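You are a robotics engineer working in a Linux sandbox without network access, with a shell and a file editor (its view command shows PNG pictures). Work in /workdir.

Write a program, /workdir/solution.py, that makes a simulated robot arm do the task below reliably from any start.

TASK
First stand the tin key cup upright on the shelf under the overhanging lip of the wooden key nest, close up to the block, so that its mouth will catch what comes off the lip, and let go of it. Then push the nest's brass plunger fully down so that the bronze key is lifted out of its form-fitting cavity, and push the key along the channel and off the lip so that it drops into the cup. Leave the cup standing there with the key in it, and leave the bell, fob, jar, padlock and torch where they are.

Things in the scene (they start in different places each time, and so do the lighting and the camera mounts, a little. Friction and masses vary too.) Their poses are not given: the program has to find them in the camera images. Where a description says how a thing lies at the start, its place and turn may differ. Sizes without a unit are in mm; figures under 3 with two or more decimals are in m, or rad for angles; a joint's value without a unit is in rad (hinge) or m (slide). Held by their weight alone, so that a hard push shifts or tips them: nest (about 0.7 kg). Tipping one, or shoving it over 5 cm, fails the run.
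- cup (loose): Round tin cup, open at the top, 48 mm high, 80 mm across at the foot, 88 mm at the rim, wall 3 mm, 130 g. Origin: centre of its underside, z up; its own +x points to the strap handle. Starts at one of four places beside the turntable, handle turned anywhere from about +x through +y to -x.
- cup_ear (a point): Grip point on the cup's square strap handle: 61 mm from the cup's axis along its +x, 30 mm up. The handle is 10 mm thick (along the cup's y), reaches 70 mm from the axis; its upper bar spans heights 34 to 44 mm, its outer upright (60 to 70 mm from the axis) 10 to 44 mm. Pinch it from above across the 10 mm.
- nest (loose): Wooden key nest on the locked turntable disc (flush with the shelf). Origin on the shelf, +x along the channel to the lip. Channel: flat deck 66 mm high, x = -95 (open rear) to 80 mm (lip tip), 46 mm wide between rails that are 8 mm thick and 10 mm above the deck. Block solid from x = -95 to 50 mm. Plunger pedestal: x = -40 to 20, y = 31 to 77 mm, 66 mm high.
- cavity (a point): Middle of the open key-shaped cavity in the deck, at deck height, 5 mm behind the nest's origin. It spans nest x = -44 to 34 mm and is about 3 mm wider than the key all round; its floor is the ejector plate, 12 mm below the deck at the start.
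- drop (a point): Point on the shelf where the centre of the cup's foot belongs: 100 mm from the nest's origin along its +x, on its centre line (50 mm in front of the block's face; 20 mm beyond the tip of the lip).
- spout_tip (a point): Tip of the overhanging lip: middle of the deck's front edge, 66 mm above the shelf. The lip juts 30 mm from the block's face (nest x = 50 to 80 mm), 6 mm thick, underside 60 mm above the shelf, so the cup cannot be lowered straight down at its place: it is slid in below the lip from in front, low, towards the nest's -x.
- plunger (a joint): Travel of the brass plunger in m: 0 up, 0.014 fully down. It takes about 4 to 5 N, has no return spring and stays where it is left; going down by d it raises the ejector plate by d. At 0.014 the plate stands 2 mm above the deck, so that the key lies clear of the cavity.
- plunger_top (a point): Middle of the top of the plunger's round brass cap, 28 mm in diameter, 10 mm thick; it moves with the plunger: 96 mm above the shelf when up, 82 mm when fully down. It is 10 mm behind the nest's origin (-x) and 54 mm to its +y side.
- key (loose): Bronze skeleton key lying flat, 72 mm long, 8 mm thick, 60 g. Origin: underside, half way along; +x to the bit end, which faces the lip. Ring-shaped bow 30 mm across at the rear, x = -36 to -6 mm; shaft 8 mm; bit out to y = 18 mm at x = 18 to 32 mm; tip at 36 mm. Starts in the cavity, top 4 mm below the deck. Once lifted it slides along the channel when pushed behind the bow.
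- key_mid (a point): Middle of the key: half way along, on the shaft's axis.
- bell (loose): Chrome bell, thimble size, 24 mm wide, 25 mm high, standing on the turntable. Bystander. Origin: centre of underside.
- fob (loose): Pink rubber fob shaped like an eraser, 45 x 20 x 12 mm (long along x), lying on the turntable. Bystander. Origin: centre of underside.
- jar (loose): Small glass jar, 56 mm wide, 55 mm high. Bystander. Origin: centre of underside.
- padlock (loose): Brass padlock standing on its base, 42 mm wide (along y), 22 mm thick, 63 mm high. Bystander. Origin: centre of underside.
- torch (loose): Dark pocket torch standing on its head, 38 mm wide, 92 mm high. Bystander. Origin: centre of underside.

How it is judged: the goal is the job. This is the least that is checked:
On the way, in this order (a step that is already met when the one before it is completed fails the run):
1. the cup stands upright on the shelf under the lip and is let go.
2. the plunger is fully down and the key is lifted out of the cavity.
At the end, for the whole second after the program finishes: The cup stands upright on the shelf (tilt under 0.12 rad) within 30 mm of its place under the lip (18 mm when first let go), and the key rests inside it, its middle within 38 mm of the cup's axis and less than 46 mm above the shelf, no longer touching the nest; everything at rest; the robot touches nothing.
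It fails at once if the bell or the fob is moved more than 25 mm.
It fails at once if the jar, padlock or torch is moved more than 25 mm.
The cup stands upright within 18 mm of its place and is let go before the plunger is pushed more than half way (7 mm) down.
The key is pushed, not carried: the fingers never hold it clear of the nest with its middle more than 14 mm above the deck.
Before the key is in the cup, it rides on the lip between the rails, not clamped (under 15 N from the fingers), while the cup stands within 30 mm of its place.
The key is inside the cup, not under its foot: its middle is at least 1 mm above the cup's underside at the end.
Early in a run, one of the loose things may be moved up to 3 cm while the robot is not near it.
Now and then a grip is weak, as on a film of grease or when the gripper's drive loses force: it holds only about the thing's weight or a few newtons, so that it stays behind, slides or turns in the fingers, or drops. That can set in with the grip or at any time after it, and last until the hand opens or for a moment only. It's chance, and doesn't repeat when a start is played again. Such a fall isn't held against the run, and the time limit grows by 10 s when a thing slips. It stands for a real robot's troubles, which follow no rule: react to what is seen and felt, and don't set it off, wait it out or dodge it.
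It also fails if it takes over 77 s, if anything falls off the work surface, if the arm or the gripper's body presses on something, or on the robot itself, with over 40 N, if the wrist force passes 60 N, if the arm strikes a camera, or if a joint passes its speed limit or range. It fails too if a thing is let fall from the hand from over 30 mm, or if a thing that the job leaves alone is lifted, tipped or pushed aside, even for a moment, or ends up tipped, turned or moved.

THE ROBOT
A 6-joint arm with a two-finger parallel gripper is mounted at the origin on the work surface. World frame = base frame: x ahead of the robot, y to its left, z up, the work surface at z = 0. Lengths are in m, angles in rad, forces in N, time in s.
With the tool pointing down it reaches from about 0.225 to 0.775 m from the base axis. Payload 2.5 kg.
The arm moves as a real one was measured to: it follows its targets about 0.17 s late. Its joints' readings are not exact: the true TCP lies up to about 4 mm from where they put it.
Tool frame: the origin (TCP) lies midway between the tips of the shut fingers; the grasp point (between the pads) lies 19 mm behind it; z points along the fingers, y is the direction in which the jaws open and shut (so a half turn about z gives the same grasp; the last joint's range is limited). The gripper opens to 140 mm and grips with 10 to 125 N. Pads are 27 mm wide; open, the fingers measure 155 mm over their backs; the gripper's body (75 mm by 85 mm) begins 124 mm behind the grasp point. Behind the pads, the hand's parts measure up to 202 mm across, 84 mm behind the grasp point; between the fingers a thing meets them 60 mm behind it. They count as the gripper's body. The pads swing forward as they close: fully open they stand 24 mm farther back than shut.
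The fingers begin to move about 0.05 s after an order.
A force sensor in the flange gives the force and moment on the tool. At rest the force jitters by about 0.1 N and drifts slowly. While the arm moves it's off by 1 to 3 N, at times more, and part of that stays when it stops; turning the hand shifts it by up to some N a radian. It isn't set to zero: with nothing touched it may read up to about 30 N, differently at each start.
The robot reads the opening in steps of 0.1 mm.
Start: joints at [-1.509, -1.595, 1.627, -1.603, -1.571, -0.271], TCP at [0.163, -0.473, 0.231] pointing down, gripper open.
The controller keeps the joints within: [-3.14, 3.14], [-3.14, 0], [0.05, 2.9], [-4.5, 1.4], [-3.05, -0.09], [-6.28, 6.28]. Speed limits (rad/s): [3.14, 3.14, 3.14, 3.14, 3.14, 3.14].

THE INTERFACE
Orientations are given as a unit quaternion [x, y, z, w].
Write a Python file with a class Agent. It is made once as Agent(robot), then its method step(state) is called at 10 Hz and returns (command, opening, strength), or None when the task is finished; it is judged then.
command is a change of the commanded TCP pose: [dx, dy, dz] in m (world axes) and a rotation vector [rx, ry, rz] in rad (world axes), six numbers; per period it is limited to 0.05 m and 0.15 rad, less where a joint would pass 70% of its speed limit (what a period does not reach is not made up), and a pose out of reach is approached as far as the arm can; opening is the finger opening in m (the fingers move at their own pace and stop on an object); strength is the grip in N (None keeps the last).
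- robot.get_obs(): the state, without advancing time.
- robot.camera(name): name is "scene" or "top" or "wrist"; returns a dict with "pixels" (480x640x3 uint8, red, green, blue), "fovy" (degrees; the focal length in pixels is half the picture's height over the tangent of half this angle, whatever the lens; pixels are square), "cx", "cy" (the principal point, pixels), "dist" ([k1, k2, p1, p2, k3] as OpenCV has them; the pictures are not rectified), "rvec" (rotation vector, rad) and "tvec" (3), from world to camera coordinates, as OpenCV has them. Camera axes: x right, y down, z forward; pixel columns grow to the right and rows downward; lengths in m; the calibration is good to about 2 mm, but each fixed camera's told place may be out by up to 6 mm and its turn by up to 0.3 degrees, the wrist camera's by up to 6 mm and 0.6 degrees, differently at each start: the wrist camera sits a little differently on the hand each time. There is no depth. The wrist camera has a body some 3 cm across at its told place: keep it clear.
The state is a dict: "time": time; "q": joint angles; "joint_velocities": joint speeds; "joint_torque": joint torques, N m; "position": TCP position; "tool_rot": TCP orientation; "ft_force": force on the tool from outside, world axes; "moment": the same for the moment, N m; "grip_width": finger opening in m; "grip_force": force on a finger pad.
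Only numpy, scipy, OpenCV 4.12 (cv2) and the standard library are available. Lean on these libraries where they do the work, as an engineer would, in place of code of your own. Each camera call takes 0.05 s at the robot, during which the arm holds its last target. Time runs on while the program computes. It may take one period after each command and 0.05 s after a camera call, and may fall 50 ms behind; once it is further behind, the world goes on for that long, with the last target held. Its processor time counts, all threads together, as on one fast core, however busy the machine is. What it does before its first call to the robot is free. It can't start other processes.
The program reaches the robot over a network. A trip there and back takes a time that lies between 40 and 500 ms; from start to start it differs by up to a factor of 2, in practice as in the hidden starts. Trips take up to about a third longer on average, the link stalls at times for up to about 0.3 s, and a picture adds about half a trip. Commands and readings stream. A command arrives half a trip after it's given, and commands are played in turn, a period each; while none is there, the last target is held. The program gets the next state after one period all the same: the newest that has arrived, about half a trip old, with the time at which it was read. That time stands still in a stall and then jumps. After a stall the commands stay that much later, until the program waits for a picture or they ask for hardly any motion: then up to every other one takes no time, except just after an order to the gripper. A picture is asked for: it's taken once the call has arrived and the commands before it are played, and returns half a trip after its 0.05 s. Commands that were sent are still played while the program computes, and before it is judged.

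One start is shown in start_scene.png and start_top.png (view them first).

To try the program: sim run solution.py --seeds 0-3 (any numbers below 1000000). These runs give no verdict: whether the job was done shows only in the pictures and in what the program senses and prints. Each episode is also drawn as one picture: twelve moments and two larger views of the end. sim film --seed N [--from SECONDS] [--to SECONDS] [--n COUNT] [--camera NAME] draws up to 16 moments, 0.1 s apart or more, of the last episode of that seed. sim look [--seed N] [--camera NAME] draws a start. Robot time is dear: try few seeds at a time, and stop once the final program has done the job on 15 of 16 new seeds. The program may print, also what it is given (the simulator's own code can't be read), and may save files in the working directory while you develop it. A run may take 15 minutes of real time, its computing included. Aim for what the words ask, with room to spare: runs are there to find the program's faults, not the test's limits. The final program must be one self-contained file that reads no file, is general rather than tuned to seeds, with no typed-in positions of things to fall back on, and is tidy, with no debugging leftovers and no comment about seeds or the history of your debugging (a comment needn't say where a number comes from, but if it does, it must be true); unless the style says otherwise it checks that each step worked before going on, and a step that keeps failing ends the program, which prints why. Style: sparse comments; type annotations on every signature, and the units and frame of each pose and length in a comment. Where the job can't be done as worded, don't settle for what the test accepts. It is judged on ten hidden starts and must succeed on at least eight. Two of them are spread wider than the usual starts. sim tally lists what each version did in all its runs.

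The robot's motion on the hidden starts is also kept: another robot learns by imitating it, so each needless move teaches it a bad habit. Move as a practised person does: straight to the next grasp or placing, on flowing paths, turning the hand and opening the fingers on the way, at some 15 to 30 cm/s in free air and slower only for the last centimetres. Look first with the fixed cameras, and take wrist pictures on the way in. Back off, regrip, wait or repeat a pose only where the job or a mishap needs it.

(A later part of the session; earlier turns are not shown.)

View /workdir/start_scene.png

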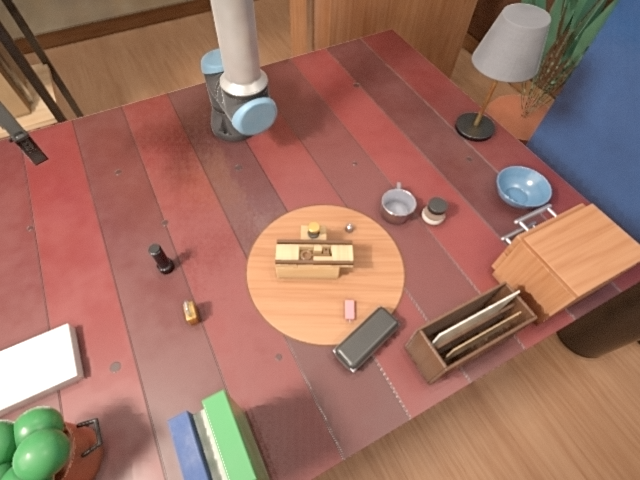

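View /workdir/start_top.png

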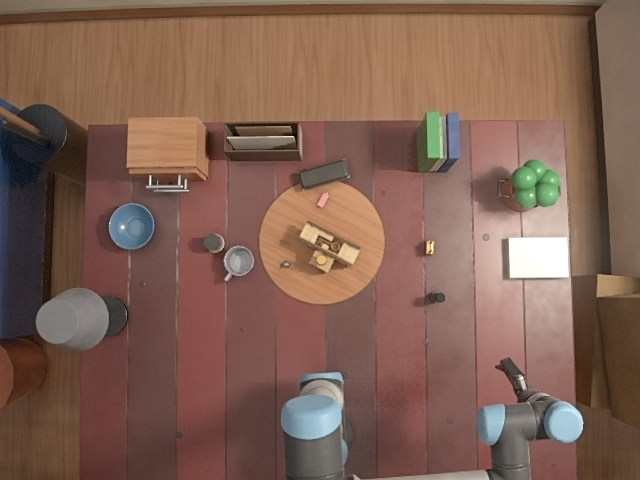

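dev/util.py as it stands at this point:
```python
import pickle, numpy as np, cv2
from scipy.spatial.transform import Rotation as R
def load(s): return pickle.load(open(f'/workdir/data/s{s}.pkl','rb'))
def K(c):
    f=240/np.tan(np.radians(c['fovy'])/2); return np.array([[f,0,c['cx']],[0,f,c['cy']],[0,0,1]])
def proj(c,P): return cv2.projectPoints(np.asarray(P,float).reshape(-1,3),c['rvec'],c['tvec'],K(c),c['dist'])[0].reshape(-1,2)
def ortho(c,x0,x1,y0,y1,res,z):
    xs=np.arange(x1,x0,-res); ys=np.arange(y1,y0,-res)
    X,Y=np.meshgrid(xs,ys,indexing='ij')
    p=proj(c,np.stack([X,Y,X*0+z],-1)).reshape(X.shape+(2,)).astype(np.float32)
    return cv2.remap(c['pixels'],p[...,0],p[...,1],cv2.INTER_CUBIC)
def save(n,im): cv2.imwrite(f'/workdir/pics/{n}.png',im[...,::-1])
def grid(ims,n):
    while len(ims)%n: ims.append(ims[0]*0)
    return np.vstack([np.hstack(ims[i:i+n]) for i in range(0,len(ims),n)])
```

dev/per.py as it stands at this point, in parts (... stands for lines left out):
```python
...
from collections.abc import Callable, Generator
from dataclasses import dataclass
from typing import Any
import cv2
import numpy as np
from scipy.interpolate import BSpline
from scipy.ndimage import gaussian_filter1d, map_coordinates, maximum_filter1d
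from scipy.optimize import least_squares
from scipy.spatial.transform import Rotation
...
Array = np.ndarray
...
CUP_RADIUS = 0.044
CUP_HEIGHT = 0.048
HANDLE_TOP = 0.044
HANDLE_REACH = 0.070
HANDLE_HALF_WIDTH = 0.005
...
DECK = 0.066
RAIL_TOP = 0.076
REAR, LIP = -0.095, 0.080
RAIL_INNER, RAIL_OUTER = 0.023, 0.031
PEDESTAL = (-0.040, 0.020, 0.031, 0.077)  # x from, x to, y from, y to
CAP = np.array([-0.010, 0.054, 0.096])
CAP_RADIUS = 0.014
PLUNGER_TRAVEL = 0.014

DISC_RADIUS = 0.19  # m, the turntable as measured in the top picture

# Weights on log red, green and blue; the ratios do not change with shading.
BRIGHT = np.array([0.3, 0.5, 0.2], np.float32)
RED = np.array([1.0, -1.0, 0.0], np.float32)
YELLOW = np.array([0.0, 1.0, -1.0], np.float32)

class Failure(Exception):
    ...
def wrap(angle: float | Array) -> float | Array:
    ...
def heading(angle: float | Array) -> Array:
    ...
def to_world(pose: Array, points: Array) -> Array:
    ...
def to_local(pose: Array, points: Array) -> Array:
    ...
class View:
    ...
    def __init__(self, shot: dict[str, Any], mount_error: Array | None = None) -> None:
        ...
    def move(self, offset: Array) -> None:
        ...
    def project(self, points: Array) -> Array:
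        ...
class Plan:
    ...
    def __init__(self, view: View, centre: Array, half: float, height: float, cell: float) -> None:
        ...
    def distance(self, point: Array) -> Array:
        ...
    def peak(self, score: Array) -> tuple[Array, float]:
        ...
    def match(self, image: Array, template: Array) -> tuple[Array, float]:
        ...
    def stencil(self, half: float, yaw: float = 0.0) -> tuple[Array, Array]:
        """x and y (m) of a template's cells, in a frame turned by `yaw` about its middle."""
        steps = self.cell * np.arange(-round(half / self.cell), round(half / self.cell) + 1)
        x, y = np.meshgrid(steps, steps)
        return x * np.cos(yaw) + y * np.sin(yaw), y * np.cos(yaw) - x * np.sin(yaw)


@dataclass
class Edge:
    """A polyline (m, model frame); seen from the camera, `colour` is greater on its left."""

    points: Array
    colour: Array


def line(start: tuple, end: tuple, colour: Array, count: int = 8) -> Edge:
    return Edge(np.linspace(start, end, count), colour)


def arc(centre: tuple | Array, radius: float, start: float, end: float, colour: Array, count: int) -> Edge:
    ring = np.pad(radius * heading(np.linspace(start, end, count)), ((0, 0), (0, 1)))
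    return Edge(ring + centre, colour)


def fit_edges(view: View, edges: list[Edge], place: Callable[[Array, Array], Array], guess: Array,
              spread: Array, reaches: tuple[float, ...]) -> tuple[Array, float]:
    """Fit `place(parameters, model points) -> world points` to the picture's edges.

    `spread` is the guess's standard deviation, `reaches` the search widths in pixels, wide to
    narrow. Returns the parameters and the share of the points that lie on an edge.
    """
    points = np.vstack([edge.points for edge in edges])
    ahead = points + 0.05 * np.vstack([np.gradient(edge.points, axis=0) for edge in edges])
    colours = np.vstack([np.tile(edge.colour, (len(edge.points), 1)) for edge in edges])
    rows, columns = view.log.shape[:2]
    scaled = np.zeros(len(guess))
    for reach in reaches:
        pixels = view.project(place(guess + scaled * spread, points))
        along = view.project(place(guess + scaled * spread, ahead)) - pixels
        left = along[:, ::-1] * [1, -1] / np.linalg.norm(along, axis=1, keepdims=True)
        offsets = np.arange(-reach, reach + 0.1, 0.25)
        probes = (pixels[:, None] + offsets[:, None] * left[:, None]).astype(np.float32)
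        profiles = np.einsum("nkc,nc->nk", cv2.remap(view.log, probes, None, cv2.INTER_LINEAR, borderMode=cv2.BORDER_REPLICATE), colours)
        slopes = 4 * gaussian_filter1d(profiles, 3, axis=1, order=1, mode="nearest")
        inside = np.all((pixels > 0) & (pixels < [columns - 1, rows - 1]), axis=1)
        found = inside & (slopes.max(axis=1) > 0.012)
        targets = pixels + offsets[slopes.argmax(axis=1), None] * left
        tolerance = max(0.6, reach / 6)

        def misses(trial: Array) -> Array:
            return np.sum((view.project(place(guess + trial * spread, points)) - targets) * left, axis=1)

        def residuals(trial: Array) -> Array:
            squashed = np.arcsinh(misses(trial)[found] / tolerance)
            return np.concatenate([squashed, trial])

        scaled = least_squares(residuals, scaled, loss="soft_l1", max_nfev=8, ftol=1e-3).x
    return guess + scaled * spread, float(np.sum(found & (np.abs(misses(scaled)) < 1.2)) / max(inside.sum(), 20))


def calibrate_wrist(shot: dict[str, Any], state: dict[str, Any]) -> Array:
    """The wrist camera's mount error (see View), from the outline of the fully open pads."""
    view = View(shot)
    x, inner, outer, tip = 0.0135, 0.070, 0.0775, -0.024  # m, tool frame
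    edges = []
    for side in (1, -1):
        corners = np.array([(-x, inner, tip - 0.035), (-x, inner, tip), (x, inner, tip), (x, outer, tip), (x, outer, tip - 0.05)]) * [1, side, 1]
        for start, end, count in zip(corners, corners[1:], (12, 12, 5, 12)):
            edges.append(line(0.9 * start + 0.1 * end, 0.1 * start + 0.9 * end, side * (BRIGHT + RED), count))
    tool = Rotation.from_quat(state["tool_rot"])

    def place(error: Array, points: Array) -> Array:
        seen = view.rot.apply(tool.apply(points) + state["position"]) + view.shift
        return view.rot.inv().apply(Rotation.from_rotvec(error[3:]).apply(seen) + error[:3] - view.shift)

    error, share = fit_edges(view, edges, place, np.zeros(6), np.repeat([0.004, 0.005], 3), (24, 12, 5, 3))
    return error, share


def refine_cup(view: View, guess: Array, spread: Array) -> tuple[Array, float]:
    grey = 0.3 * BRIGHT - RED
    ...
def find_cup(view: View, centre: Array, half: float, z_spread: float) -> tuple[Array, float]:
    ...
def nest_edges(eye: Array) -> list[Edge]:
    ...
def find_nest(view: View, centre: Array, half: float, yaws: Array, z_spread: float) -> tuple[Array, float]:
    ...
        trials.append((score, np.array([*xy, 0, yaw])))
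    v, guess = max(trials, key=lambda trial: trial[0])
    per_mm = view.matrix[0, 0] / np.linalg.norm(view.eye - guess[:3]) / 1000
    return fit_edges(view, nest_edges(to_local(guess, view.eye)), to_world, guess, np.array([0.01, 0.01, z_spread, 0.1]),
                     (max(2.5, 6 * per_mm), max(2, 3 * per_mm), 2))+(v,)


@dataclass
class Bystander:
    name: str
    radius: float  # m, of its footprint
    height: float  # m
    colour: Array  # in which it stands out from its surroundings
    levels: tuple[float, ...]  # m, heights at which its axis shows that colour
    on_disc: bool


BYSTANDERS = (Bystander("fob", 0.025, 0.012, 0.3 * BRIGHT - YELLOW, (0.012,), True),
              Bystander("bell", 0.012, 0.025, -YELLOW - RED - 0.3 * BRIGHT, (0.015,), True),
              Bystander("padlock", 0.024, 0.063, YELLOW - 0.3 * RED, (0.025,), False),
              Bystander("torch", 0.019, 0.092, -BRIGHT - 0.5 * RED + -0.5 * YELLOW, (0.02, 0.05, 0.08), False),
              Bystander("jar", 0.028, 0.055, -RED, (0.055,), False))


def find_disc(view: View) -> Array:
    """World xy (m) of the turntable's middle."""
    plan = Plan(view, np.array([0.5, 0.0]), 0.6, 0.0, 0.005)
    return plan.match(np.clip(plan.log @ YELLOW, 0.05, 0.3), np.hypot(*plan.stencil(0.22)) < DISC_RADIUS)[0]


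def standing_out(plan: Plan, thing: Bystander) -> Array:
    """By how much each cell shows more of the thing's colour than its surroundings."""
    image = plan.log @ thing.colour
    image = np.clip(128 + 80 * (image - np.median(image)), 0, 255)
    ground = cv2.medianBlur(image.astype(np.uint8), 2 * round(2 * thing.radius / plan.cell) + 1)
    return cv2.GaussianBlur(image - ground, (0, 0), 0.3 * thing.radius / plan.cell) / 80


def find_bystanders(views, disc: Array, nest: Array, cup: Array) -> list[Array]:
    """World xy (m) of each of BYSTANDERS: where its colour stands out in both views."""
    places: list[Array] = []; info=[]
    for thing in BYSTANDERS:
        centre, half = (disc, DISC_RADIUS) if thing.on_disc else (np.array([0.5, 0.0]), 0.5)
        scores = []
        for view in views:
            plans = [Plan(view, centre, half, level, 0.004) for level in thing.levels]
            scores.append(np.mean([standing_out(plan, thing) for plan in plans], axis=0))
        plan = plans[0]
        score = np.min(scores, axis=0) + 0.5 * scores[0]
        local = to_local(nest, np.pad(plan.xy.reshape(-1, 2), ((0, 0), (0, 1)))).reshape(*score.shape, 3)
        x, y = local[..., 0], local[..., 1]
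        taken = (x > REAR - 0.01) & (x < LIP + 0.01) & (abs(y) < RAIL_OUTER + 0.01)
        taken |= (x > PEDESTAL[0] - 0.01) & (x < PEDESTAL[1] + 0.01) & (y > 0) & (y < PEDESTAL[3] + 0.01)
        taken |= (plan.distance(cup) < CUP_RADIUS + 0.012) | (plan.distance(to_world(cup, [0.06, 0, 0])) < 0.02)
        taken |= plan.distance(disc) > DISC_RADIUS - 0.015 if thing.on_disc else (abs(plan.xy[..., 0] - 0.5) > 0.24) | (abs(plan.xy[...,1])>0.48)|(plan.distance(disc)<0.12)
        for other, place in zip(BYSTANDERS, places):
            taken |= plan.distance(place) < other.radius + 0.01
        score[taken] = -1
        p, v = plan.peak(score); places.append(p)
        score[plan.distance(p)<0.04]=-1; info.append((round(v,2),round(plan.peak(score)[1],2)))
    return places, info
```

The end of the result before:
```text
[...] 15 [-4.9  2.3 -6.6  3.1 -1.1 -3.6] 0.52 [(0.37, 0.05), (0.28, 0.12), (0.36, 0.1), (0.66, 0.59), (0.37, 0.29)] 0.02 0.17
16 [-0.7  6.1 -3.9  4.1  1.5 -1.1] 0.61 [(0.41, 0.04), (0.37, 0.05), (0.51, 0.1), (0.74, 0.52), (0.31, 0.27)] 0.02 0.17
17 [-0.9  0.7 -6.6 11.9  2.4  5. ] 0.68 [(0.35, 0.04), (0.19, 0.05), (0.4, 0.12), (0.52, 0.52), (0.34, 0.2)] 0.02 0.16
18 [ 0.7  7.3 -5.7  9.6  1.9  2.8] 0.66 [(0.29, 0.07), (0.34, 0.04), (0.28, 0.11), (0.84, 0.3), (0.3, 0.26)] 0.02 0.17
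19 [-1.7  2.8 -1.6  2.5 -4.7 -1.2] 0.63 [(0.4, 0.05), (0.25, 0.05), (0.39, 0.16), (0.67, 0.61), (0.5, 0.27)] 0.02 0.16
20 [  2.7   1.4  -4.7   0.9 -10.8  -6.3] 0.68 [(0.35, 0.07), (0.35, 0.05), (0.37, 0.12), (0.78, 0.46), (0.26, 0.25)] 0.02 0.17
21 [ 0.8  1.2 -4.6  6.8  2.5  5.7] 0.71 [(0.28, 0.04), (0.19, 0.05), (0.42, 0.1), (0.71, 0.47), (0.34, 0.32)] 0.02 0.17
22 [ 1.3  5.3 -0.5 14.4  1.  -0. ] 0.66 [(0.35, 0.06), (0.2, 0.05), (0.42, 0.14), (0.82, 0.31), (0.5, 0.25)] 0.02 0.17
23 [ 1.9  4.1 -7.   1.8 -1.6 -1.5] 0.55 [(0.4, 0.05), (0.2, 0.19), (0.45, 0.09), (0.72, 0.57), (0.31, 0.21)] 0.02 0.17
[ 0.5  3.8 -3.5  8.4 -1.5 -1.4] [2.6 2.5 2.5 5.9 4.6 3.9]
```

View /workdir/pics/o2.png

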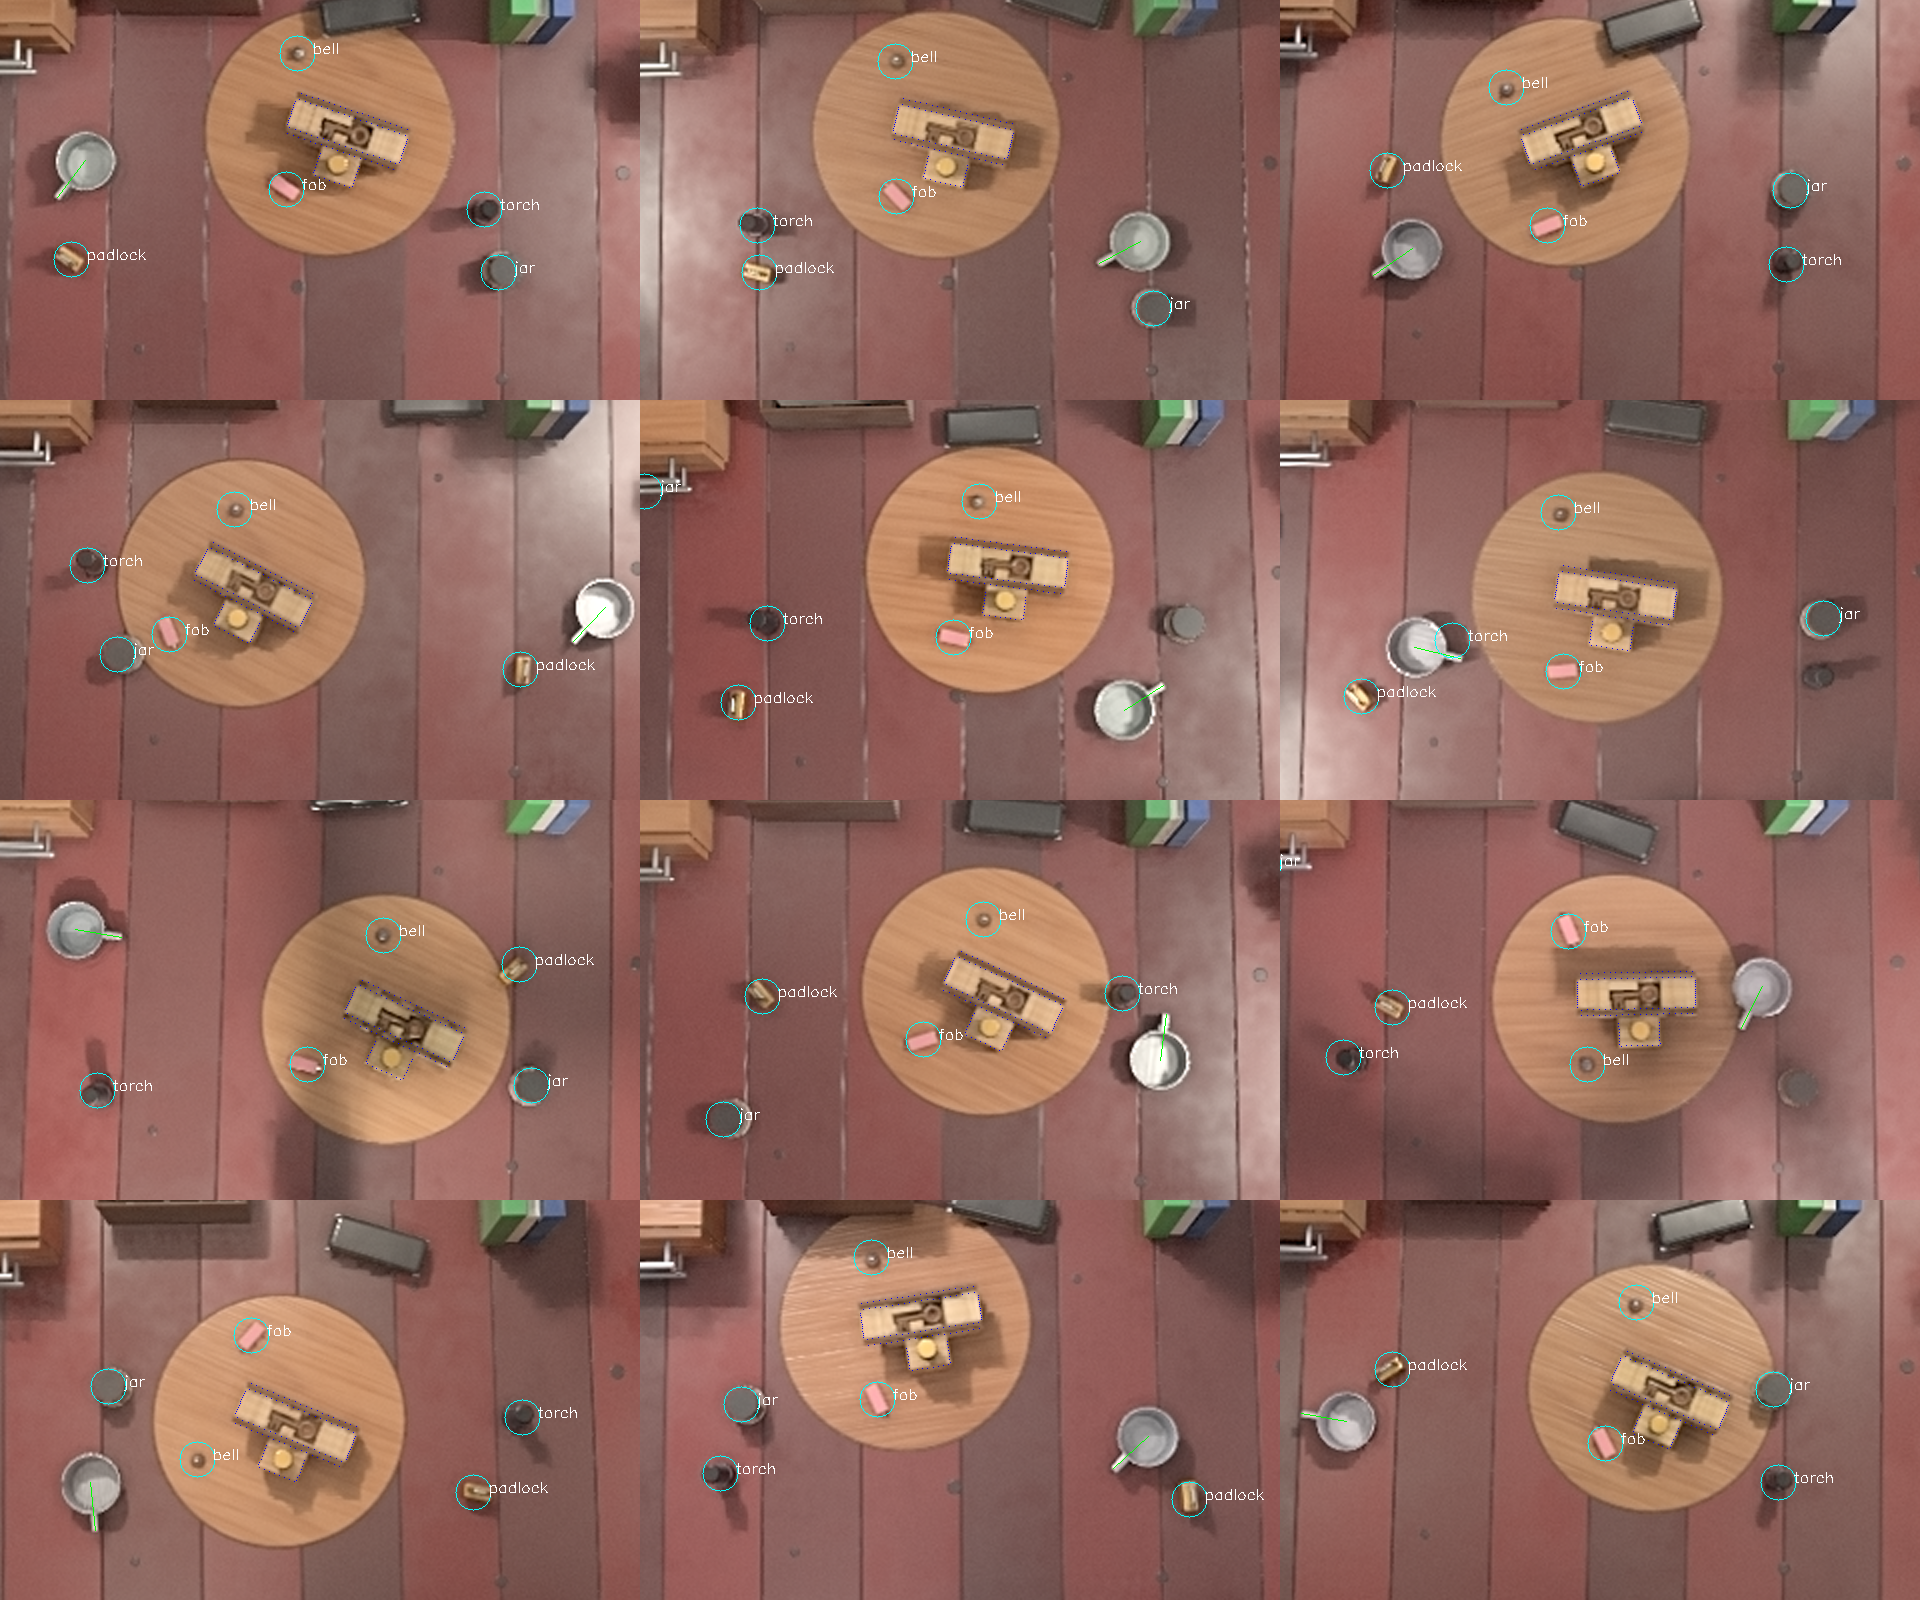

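```bash
cd /workdir/dev; cat > b.py <<'E'
from util import *
from per import *
import per
np.set_printoptions(precision=1,suppress=True,linewidth=200)
rows=[]
for s in (7,9,15):
    d=load(s); e,sh=calibrate_wrist(d['wrist'],d['state']); v=View(d['wrist'],e); st=d['state']
    im=cv2.resize(d['wrist']['pixels'],None,fx=5,fy=5,interpolation=cv2.INTER_CUBIC)
    x, inner, outer, tip = 0.0135, 0.070, 0.0775, -0.024
    for side in (1,-1):
        c=np.array([(-x, inner, tip - 0.035), (-x, inner, tip), (x, inner, tip), (x, outer, tip), (x, outer, tip - 0.05)]) * [1, side, 1]
        p=v.project(R.from_quat(st['tool_rot']).apply(c)+st['position'])
        cv2.polylines(im,[(p*5+2).round().astype(np.int32)],False,(0,255,0),1)
    rows.append(np.hstack([im[1350:2000,a*5:a*5+800] for a in (10,430)]))
save('o1',np.vstack(rows))
E
python3 b.py
```

View /workdir/pics/o1.png

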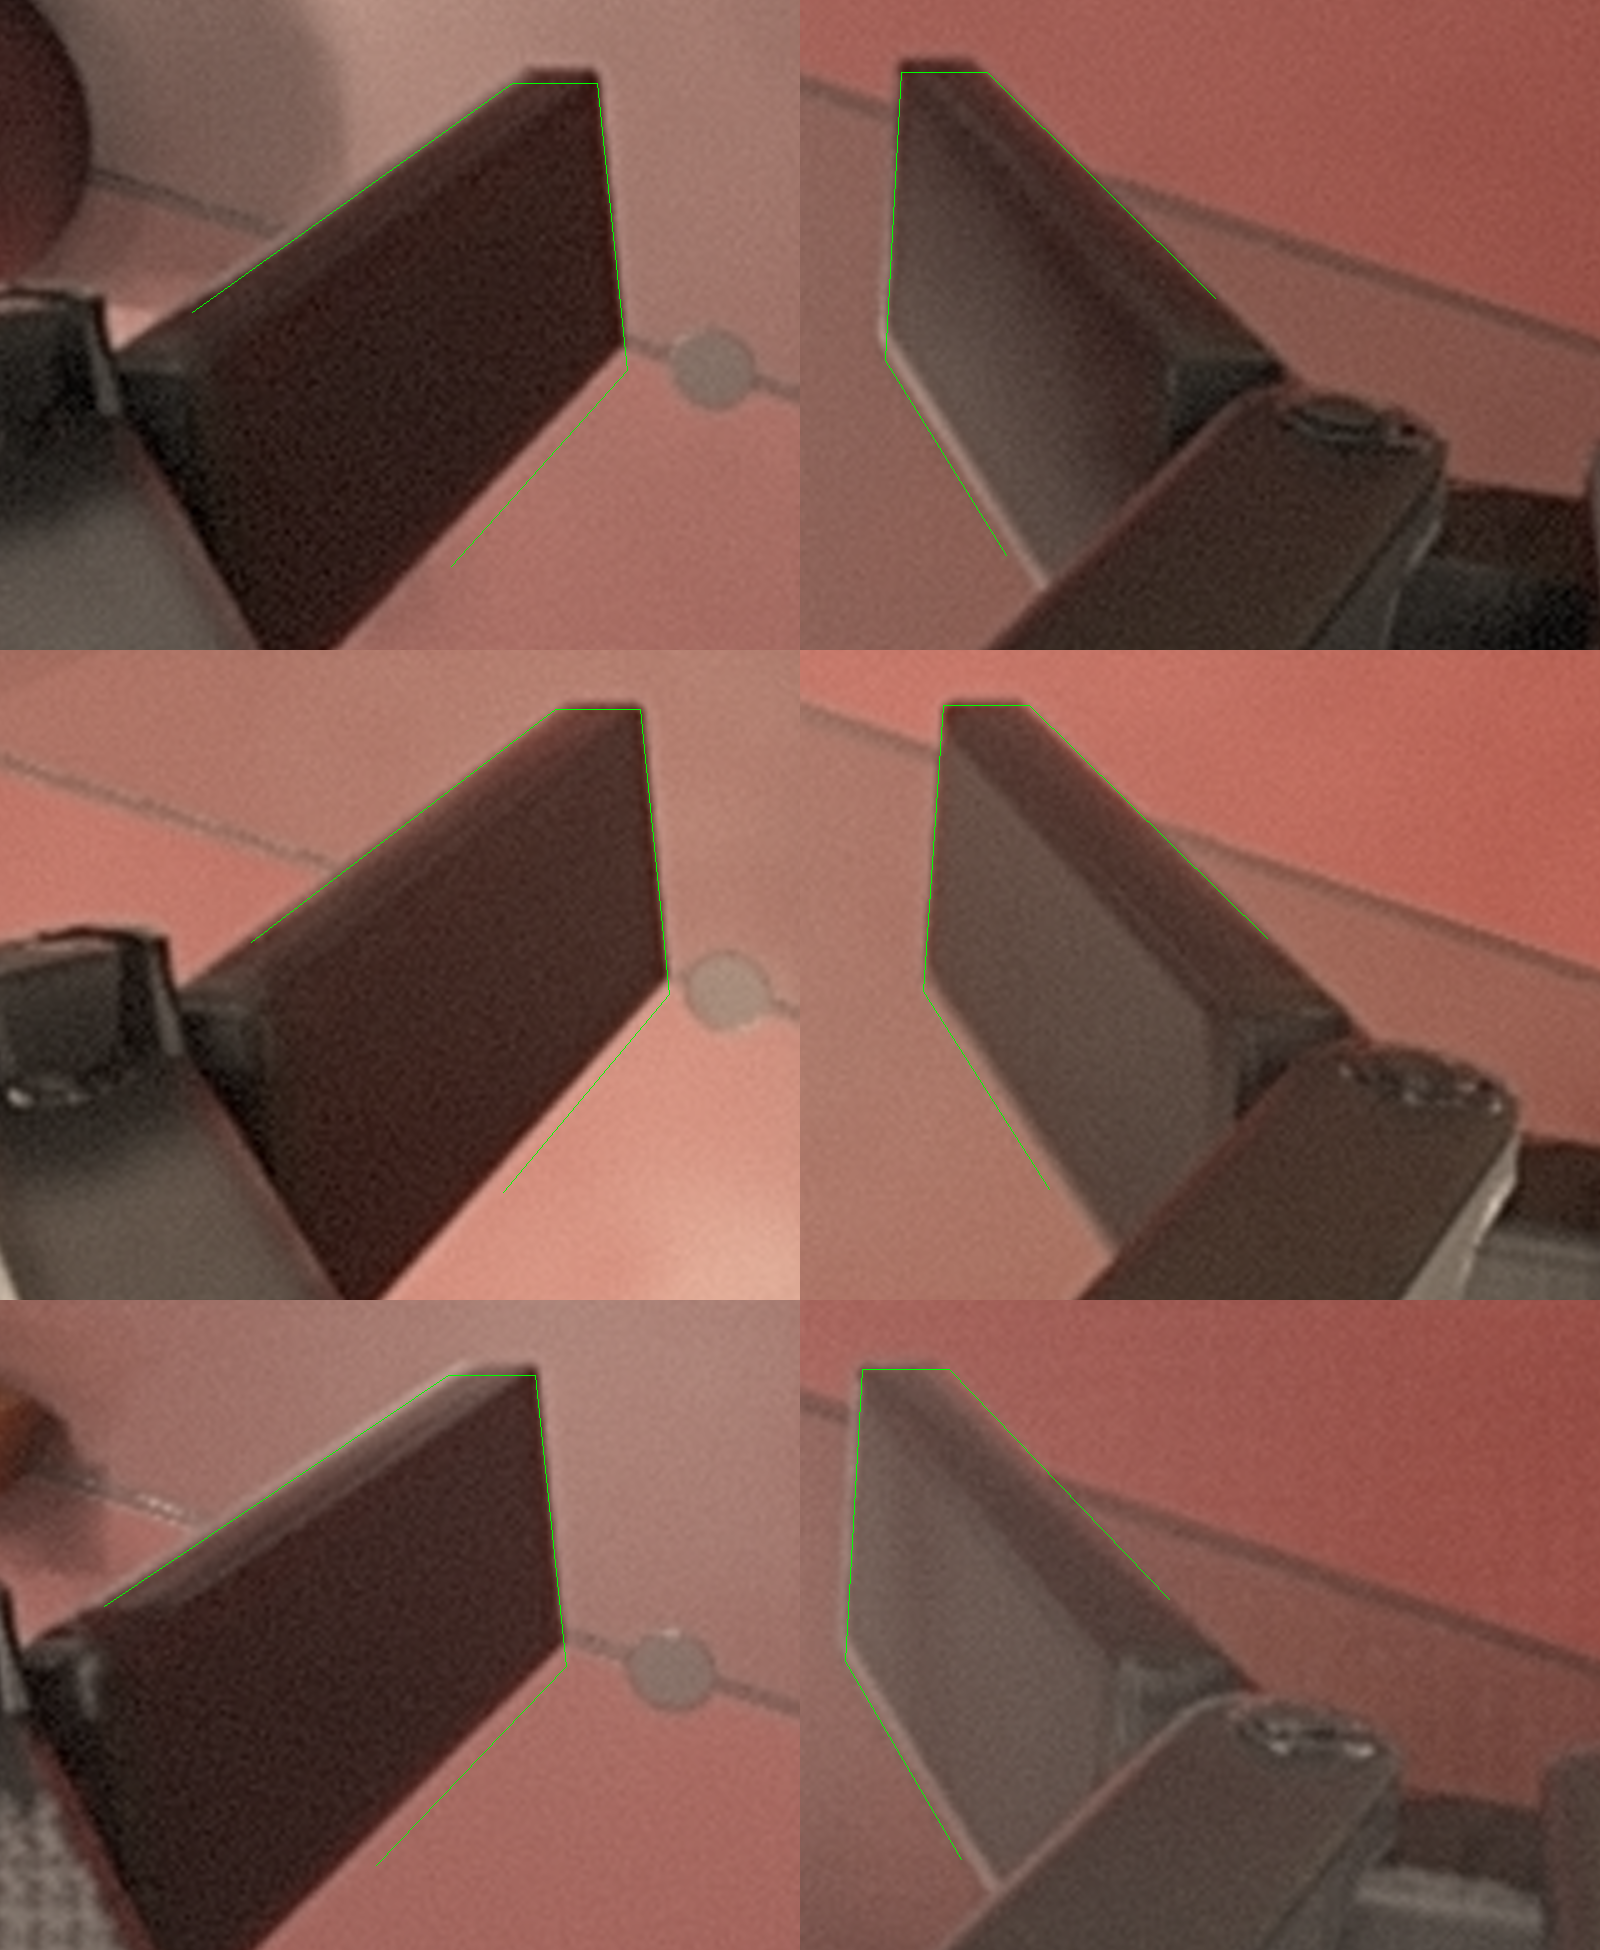

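```bash
cd /workdir/dev; cat > b.py <<'E'
from util import *
from per import *
np.set_printoptions(precision=2,suppress=True,linewidth=200)
def run(shape,sp):
  out=[]
  for s in range(24):
    d=load(s); view=View(d['wrist']); state=d['state']
    x, inner, outer, tip = shape
    edges = []
    for side in (1, -1):
        corners = np.array([(-x, inner, tip - 0.035), (-x, inner, tip), (x, inner, tip), (x, outer, tip), (x, outer, tip - 0.05)]) * [1, side, 1]
        for start, end, count in zip(corners, corners[1:], (12, 12, 5, 12)):
            edges.append(line(0.85 * start + 0.15 * end, 0.15 * start + 0.85 * end, side * (COL), count))
    tool = Rotation.from_quat(state["tool_rot"])
    def place(error, points):
        p=points.copy(); p[:,0]*=1+error[6]/x
        f=(abs(p[:,1])-inner)/(outer-inner); p[:,1]+=np.sign(p[:,1])*(error[7]*(1-f)+error[8]*f); p[:,2]+=error[9]
        seen = view.rot.apply(tool.apply(p) + state["position"]) + view.shift
        return view.rot.inv().apply(Rotation.from_rotvec(error[3:6]).apply(seen) + error[:3] - view.shift)
    e,sh=fit_edges(view, edges, place, np.zeros(10), np.r_[np.repeat([0.003, 0.004], 3),[sp]*4], (24, 12, 5, 3,3))
    out.append(np.r_[e*1e3,sh])
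  return np.array(out)
for COL in (BRIGHT+RED,0.5*BRIGHT+RED):
  shape=np.array([0.0125, 0.070, 0.0765, -0.024])
  for i in range(6):
    o=run(shape,0.002); shape+=np.median(o[:,6:10],0)/1e3*1.5
  print(shape*1e3,o.mean(0),o.std(0))
  o=run(shape,1e-6); print(o.mean(0),o.std(0),np.sort(o[:,-1]))
print(o[:,[0,1,2,3,4,5,10]])
E
OMP_NUM_THREADS=1 python3 b.py
cat > c.py <<'E'
from util import *
from per import *
import pickle
np.set_printoptions(precision=2,suppress=True,linewidth=200)
D=[]
for s in range(24):
    d=load(s); top=View(d['top']); sc=View(d['scene']); disc=find_disc(top)
    nest,q,v=find_nest(top,disc,0.06,np.radians(np.arange(0,360,6)),1e-4); cup,qc,vc=find_cup(top,np.array([0.5,0]),0.5,1e-4)
    n2,q2,v2=find_nest(sc,nest,0.04,nest[3]+np.array([-.1,0,.1]),1e-4); sc.move(nest[:3]-n2[:3])
    D.append((top,sc,disc,nest,cup))
def ringscore(plan,col,r,core,q):
    image=cv2.GaussianBlur(plan.log@col,(0,0),core/plan.cell)
    offs=np.rint(heading(np.arange(12)*np.pi/6)*r/plan.cell).astype(int)
    ring=np.sort([np.roll(image,o,(0,1)) for o in offs],axis=0)
    return image-ring[q]
def test(name,col,levels,r,core,qt,qs,w,on):
    res=[];pos=[]
    for top,sc,disc,nest,cup in D:
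        centre, half = (disc, DISC_RADIUS+.04) if on else (np.array([0.5, 0.0]), 0.52)
        S=[]
        for view,q in ((top,qt),(sc,qs)):
            plans=[Plan(view,centre,half,l,0.004) for l in levels]
            S.append(np.mean([ringscore(p,col,r,core,q) for p in plans],0))
        plan=plans[0]; score=S[0]+w*np.minimum(S[0],S[1])
        local = to_local(nest, np.pad(plan.xy.reshape(-1, 2), ((0, 0), (0, 1)))).reshape(*score.shape, 3)
        x, y = local[..., 0], local[..., 1]
        taken = (x > REAR - 0.01) & (x < LIP + 0.01) & (abs(y) < RAIL_OUTER + 0.01)
        taken |= (x > PEDESTAL[0] - 0.01) & (x < PEDESTAL[1] + 0.01) & (y > 0) & (y < PEDESTAL[3] + 0.01)
        taken |= (plan.distance(cup) < CUP_RADIUS + 0.018) | (plan.distance(to_world(cup, [0.06, 0, 0])) < 0.02)
        taken |= plan.distance(disc) > DISC_RADIUS - 0.015 if on else (abs(plan.xy[..., 0] - 0.5) > 0.24) | (abs(plan.xy[...,1])>0.48)|(plan.distance(disc)<0.12)
        for o,rr in EX: taken|=plan.distance(o[len(res)])<rr
        score[taken]=-1; p,v=plan.peak(score); score[plan.distance(p)<0.04]=-1; res.append(plan.peak(score)[1]/v); pos.append(p)
    print(name,r,core,qt,qs,w,np.sort(res)[-6:],np.argsort(res)[-4:]); return pos
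EX=[]
for qt,qs,w in((11,9,0),(11,9,1),(10,8,1),(9,9,2)):
    f=test('fob',0.3*BRIGHT-YELLOW,(.012,),.036,.006,qt,qs,w,True)
EX=[(f,.035)]
for qt,qs,w in((11,9,0),(11,9,1),(10,8,1),(9,9,2)):
    test('bell',-YELLOW-RED-.3*BRIGHT,(.015,),.024,.004,qt,qs,w,True)
for qt,qs,w in((11,9,0),(11,9,1),(10,8,1),(9,9,2)):
    f=test('pad',YELLOW-.3*RED,(.025,),.036,.007,qt,qs,w,False)
EX=[(f,.035)]
for col in (-BRIGHT-.5*RED,-BRIGHT-RED):
  for qt,qs,w in((11,9,0),(11,9,1),(10,8,1),(9,9,2)):
    f=test('torch',col,(.02,.05,.08),.031,.006,qt,qs,w,False)
EX+=[(f,.04)]
for qt,qs,w in((11,9,0),(11,9,1),(10,8,1),(9,9,2)):
    f=test('jar',-RED,(.055,),.04,.01,qt,qs,w,False)
E
OMP_NUM_THREADS=1 python3 c.py
```

```text
[ 12.77  70.76  76.81 -25.67] [ 0.21  0.62 -0.03 -0.54 -0.59 -0.71  0.02 -0.11  0.01 -0.07  0.99] [2.13 2.18 0.8  1.42 2.96 4.09 0.15 0.51 0.58 0.38 0.01]
[ 0.3   0.2   0.32 -2.37 -0.99 -0.77  0.   -0.    0.    0.    0.99] [2.07 2.31 2.57 3.21 3.33 3.94 0.   0.   0.   0.   0.02] [0.94 0.95 0.95 0.96 0.96 0.98 0.98 0.99 0.99 0.99 1.   1.   1.   1.   1.   1.   1.   1.   1.   1.   1.   1.   1.   1.  ]
[ 12.66  70.69  76.83 -25.93] [-0.01  0.73 -0.07 -0.14  0.38 -1.03 -0.03 -0.1   0.04 -0.09  0.96] [2.12 2.19 0.83 1.37 2.17 3.71 0.18 0.5  0.63 0.39 0.05]
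[ 0.18  0.41  0.33 -1.15 -0.47 -0.87  0.   -0.    0.   -0.    0.92] [2.11 2.24 2.58 3.18 2.87 3.9  0.   0.   0.   0.   0.06] [0.8  0.82 0.82 0.83 0.84 0.87 0.88 0.88 0.9  0.9  0.93 0.94 0.95 0.95 0.96 0.98 0.98 0.98 0.99 0.99 0.99 0.99 1.   1.  ]
[[ 1.24  3.02  0.79 -0.64  0.74 -4.63  0.9 ]
 [-2.06  0.93  1.64 -5.09 -9.   -4.35  0.88]
 [ 1.35  3.03  3.   -1.84  2.4   6.63  0.98]
 [ 0.75 -0.86 -1.46 -3.64 -1.7  -1.09  0.96]
 [ 0.53 -3.35  5.34 -2.02 -2.99 -7.67  0.94]
 [ 2.48 -5.42  2.94 -0.45 -2.84  2.58  0.95]
 [ 1.58 -0.62 -3.03 -7.23 -0.63 -8.44  0.87]
 [-0.42  0.45  0.04  0.47 -2.79 -5.2   0.99]
 [-2.6   2.1  -0.05  2.53  3.95  2.94  0.83]
 [ 3.07 -0.57  0.38  0.2  -1.3  -1.32  0.99]
 [-3.54  1.71  5.3  -1.52 -2.32 -4.17  0.84]
 [ 2.35  2.65  4.5  -3.51  0.5   0.26  0.88]
 [-0.45 -1.46 -2.02 -2.04 -1.75 -0.89  0.99]
 [ 3.53  1.06 -1.72  5.61  2.22  1.66  0.82]
 [ 2.06  2.33  0.53  1.16 -2.22 -2.82  0.98]
 [-4.68 -0.68 -2.7  -4.14 -2.58 -1.4   0.95]
 [-1.6   3.52 -0.46 -1.29  4.73  1.03  1.  ]
 [ 0.14 -3.26 -2.71 -1.19 -2.34  3.23  0.9 ]
 [ 1.08  2.23 -1.7  -7.63 -0.56  0.28  0.82]
 [-3.06  1.87  1.4   5.57  0.67  4.54  0.99]
 [-0.75  0.46 -1.4  -0.15  2.73 -5.34  0.8 ]
 [ 1.45 -1.96 -0.76  0.58 -0.5   2.92  0.98]
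 [ 0.89  0.78  3.44  0.89  2.18 -3.17  1.  ]
 [ 1.01  1.97 -3.33 -2.35  2.1   3.61  0.93]]
fob 0.036 0.006 11 9 0 [0.17 0.21 0.22 0.23 0.27 0.33] [11  8 12  4]
fob 0.036 0.006 11 9 1 [0.15 0.16 0.22 0.23 0.25 0.26] [11  8 12  4]
fob 0.036 0.006 10 8 1 [0.17 0.18 0.23 0.25 0.25 0.26] [11  8 12  4]
fob 0.036 0.006 9 9 2 [0.2  0.23 0.24 0.24 0.25 0.25] [ 7  4 12  8]
bell 0.024 0.004 11 9 0 [0.13 0.13 0.21 0.22 0.31 0.32] [ 9 22  7 23]
bell 0.024 0.004 11 9 1 [0.06 0.07 0.07 0.16 0.18 0.2 ] [ 9 13  7 23]
bell 0.024 0.004 10 8 1 [0.09 0.11 0.13 0.17 0.21 0.23] [ 9 13 23  7]
bell 0.024 0.004 9 9 2 [0.09 0.1  0.12 0.21 0.22 0.23] [17  7 13 23]
pad 0.036 0.007 11 9 0 [0.36 0.37 0.49 0.53 0.84 0.95] [ 0  2 18 11]
pad 0.036 0.007 11 9 1 [0.25 0.28 0.28 0.29 0.49 0.88] [ 6  0 18 11]
pad 0.036 0.007 10 8 1 [0.26 0.27 0.32 0.5  0.59 0.88] [ 6 11 18  2]
pad 0.036 0.007 9 9 2 [0.25 0.26 0.26 0.3  0.41 0.56] [ 1  6  2 18]
torch 0.031 0.006 11 9 0 [0.76 0.79 0.8  0.92 0.96 0.99] [16 13 19  2]
torch 0.031 0.006 11 9 1 [0.54 0.6  0.61 0.7  0.9  0.98] [23 19  5 17]
torch 0.031 0.006 10 8 1 [0.58 0.61 0.73 0.74 0.75 1.  ] [15 19 17  5]
torch 0.031 0.006 9 9 2 [0.55 0.57 0.58 0.59 0.79 0.97] [19 17 15  5]
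torch 0.031 0.006 11 9 0 [0.75 0.76 0.79 0.87 0.88 0.89] [ 5 17 19  2]
torch 0.031 0.006 11 9 1 [0.4  0.4  0.46 0.69 0.73 0.78] [15 19 17  5]
torch 0.031 0.006 10 8 1 [0.45 0.48 0.58 0.64 0.72 0.75] [17 15 19  5]
torch 0.031 0.006 9 9 2 [0.4  0.4  0.48 0.61 0.64 0.71] [17 19 15  5]
jar 0.04 0.01 11 9 0 [0.2  0.22 0.25 0.25 0.29 0.3 ] [15 20 16 14]
jar 0.04 0.01 11 9 1 [0.21 0.23 0.23 0.23 0.24 0.24] [16 15  4 11]
jar 0.04 0.01 10 8 1 [0.52 0.53 0.54 0.79 0.8  0.85] [ 0 20 16 11]
jar 0.04 0.01 9 9 2 [0.56 0.58 0.62 0.71 0.85 0.89] [12 16 20 11]
```

```bash
cd /workdir/dev; python3 - <<'E'
s=open('per.py').read()
a=s.index("@dataclass\nclass Bystander")
s=s[:a]+'''@dataclass
class Bystander:
    name: str
    radius: float  # m, of its footprint
    height: float  # m
    colour: Array  # in which it stands out from its surroundings
    levels: tuple[float, ...]  # m, heights at which its axis shows that colour
    on_disc: bool


BYSTANDERS = (Bystander("fob", 0.025, 0.012, 0.3 * BRIGHT - YELLOW, (0.012,), True),
              Bystander("bell", 0.012, 0.025, -YELLOW - RED - 0.3 * BRIGHT, (0.015,), True),
              Bystander("padlock", 0.024, 0.063, YELLOW - 0.3 * RED, (0.025,), False),
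              Bystander("jar", 0.028, 0.055, -RED, (0.055,), False),
              Bystander("torch", 0.019, 0.092, -BRIGHT - RED, (0.02, 0.05, 0.08), False))


def find_disc(view: View) -> Array:
    """World xy (m) of the turntable's middle."""
    plan = Plan(view, WORK_CENTRE, 0.6, 0.0, 0.005)
    return plan.match(np.clip(plan.log @ YELLOW, 0.05, 0.3), np.hypot(*plan.stencil(0.22)) < DISC_RADIUS)[0]


def blob_score(plan: Plan, thing: Bystander, rank: int) -> Array:
    """The thing's colour in each cell, less the `rank`th highest on a ring round the cell."""
    image = cv2.GaussianBlur(plan.log @ thing.colour, (0, 0), 0.3 * thing.radius / plan.cell)
    ring = np.rint(heading(np.arange(12) * np.pi / 6) * (thing.radius + 0.012) / plan.cell).astype(int)
    return image - np.sort([np.roll(image, shift, (0, 1)) for shift in ring], axis=0)[-rank]


def nest_distance(nest: Array, xy: Array) -> Array:
    """Level distance (m) of world points from the channel and from the pedestal, on a last axis."""
    offset = xy - nest[:2]
    local = np.stack([offset @ heading(nest[3]), offset @ heading(nest[3] + np.pi / 2)], axis=-1)[..., None, :]
    low = np.array([[REAR, -RAIL_OUTER], [PEDESTAL[0], 0.0]])
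    high = np.array([[LIP, RAIL_OUTER], [PEDESTAL[1], PEDESTAL[3]]])
    beyond = np.maximum(low - local, local - high)
    return np.linalg.norm(np.maximum(beyond, 0), axis=-1) + np.minimum(beyond.max(axis=-1), 0)


def find_bystanders(top: View, scene: View, disc: Array, nest: Array, cup: Array) -> Array:
    """World xy (m) of each of BYSTANDERS: where its colour stands out in both views."""
    places: list[Array] = []
    for thing in BYSTANDERS:
        centre, half = (disc, DISC_RADIUS + 0.04) if thing.on_disc else (WORK_CENTRE, WORK_HALF[1] + 0.04)
        above, aslant = ([Plan(view, centre, half, level, 0.004) for level in thing.levels] for view in (top, scene))
        score = np.mean([blob_score(plan, thing, 1) for plan in above], axis=0)
        score += np.minimum(score, np.mean([blob_score(plan, thing, 3) for plan in aslant], axis=0))
        plan = above[0]
        free = (nest_distance(nest, plan.xy).min(axis=-1) > 0.01) & (plan.distance(cup) > CUP_RADIUS + 0.018)
        free &= plan.distance(to_world(cup, np.array([0.06, 0, 0]))) > 0.02
        if thing.on_disc:
            free &= plan.distance(disc) < DISC_RADIUS - 0.015
        else:
            free &= np.all(abs(plan.xy - WORK_CENTRE) < WORK_HALF, axis=-1) & (plan.distance(disc) > 0.12)
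        for other, place in zip(BYSTANDERS, places):
            free &= plan.distance(place) > other.radius + 0.012
        places.append(plan.peak(np.where(free, score, -1))[0])
    return np.array(places)
'''
s=s.replace("DISC_RADIUS = 0.19 ","WORK_CENTRE, WORK_HALF = np.array([0.5, 0.0]), np.array([0.25, 0.48])  # m, world xy: the area searched\nDISC_RADIUS = 0.19 ")
s=s.replace("x, inner, outer, tip = 0.0135, 0.070, 0.0775, -0.024  # m, tool frame","x, inner, outer, tip = 0.0128, 0.0707, 0.0768, -0.0257  # m, tool frame, averaged from pictures")
s=s.replace("0.9 * start + 0.1 * end, 0.1 * start + 0.9 * end","0.85 * start + 0.15 * end, 0.15 * start + 0.85 * end").replace("[0.004, 0.005], 3)","[0.003, 0.004], 3)")
open('per.py','w').write(s)
E
cat > c.py <<'E'
from util import *
from per import *
import pickle,time
np.set_printoptions(precision=0,suppress=True,linewidth=200)
D=[]
for s in range(24):
    d=load(s); top=View(d['top']); sc=View(d['scene']); disc=find_disc(top)
    nest,q,v=find_nest(top,disc,0.06,np.radians(np.arange(0,360,6)),1e-4); cup,qc,vc=find_cup(top,np.array([0.5,0]),0.5,1e-4)
    n2,q2,v2=find_nest(sc,nest,0.04,nest[3]+np.array([-.1,0,.1]),1e-4); sc.move(nest[:3]-n2[:3])
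    t=time.process_time(); b=find_bystanders(top,sc,disc,nest,cup); t=time.process_time()-t
    b3=np.pad(b,((0,0),(0,1))); l=to_local(nest,b3)[:,:2]*1e3; c=to_local(cup,b3)[2:,:2]*1e3
    i=np.argmin(np.linalg.norm(c,axis=1)); j=2+np.argmin(np.linalg.norm(l[2:]-[130,0],axis=1))
    print(s,nest*[1e3,1e3,1,57.3],to_local(nest,[*disc,0])[:2]*1e3,cup*[1e3,1e3,1,57.3],'fob',l[0],'bell',l[1],BYSTANDERS[j].name,l[j],'| by cup',BYSTANDERS[2+i].name,c[i],round(t,2))
    D.append((nest,cup,b))
pickle.dump(D,open('layouts.pkl','wb'))
E
OMP_NUM_THREADS=1 python3 c.py
```

```text
0 [ 597. -135.    0.   63.] [19.  6.] [ 389. -211.    0.  253.] fob [ 83. -91.] bell [102.  99.] jar [367. 219.] | by cup padlock [ 72. 138.] 0.14
1 [612. -74.   0. 116.] [20. -2.] [ 476. -305.    0.  150.] fob [ 69. 116.] bell [  83. -112.] padlock [ 398. -139.] | by cup torch [-62. -75.] 0.14
2 [ 483. -130.    0.   67.] [16. -0.] [465. 274.   0.  55.] fob [  68. -100.] bell [ 76. 113.] padlock [421.  97.] | by cup padlock [ 73. -65.] 0.14
3 [ 529. -129.    0.   94.] [18. -2.] [399. 364.   0. 119.] fob [  98. -113.] bell [ 75. 110.] torch [396. -25.] | by cup torch [-145.  -63.] 0.14
4 [519. -55.   0.  66.] [23. -2.] [369. 370.   0. 332.] fob [ 74. 118.] bell [ 103. -102.] padlock [382. 114.] | by cup padlock [193.  69.] 0.13
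5 [653. -41.   0.  78.] [20.  7.] [ 528. -287.    0.    4.] fob [ 54. -92.] bell [ 77. 122.] padlock [291. 171.] | by cup torch [-135.   17.] 0.14
6 [494.  28.   0.  83.] [17.  1.] [ 612. -218.    0.  327.] fob [  92. -110.] bell [ 50. 122.] padlock [255. -42.] | by cup torch [ -82. -195.] 0.14
7 [649. -39.   0.  74.] [19.  4.] [ 442. -302.    0.   23.] fob [ 66. 104.] bell [ 101. -110.] padlock [286. 222.] | by cup torch [  8. 107.] 0.14
8 [503. -15.   0. 106.] [20. -3.] [504. 327.   0. 266.] fob [  61. -106.] bell [ 60. 106.] jar [352.  39.] | by cup jar [  26. -134.] 0.14
9 [506. -10.   0. 106.] [16.  2.] [521. 385.   0. 331.] fob [  52. -108.] bell [ 53. 116.] torch [ 255. -103.] | by cup torch [ 71. -99.] 0.14
10 [549.  -7.   0.  70.] [18.  0.] [388. 291.   0.  53.] fob [ 85. 118.] bell [ 72. -91.] jar [322.  93.] | by cup jar [ 141. -124.] 0.14
11 [519.  19.   0.  63.] [17.  2.] [487. 342.   0. 132.] fob [ 89. 106.] bell [ 105. -101.] jar [237.  57.] | by cup jar [-124.   -9.] 0.14
12 [641. -50.   0.  72.] [20.  2.] [595. 333.   0. 142.] fob [ 53. 106.] bell [104. -96.] padlock [324. 311.] | by cup padlock [131.  71.] 0.13
13 [638.   8.   0.  76.] [18. -2.] [ 472. -278.    0.  117.] fob [ 58. 106.] bell [107. -96.] torch [244. 198.] | by cup jar [26. 99.] 0.14
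14 [612.  18.   0. 111.] [25.  3.] [436. 258.   0. 126.] fob [ 88. 112.] bell [  79. -103.] padlock [284. -48.] | by cup padlock [ -37. -121.] 0.14
15 [542. 110.   0.  64.] [22.  2.] [ 519. -424.    0.  137.] fob [ 82. 116.] bell [ 78. -95.] torch [231.  80.] | by cup padlock [153. -27.] 0.14
16 [595. -71.   0.  81.] [21. -2.] [ 377. -245.    0.  300.] fob [ 56. 113.] bell [ 48. -99.] torch [343. 129.] | by cup jar [149.  61.] 0.14
17 [528.  -7.   0.  82.] [17. -0.] [446. 282.   0. 257.] fob [ 57. 122.] bell [  97. -115.] padlock [347. 203.] | by cup padlock [-64. -91.] 0.14
18 [ 486. -117.   -0.   66.] [19. -2.] [613. 374.   0. 263.] fob [102. 118.] bell [  76. -112.] padlock [-114. -126.] | by cup torch [  76. -233.] 0.14
19 [557. -76.   0.  65.] [23.  2.] [ 458. -318.    0.  352.] fob [ 75. 109.] bell [ 68. -97.] padlock [323. 150.] | by cup torch [89. 71.] 0.13
20 [531. -81.   0.  91.] [21.  0.] [ 542. -280.    0.  152.] fob [  91. -105.] bell [ 68. 103.] padlock [362.  11.] | by cup torch [-33. -53.] 0.13
21 [518.  21.   0.  66.] [16. -1.] [437. 318.   0. 185.] fob [ 109. -104.] bell [111. 102.] jar [266.  48.] | by cup jar [-140.   45.] 0.14
22 [655.  61.   0.  98.] [18. -3.] [ 477. -278.    0.  132.] fob [ 78. 106.] bell [  56. -109.] jar [270.  90.] | by cup padlock [ 15. 105.] 0.14
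23 [ 533. -115.    0.   67.] [21.  1.] [481. 363.   0.  82.] fob [ 56. 103.] bell [  94. -111.] jar [-150.  -70.] | by cup padlock [-51. -87.] 0.14
```

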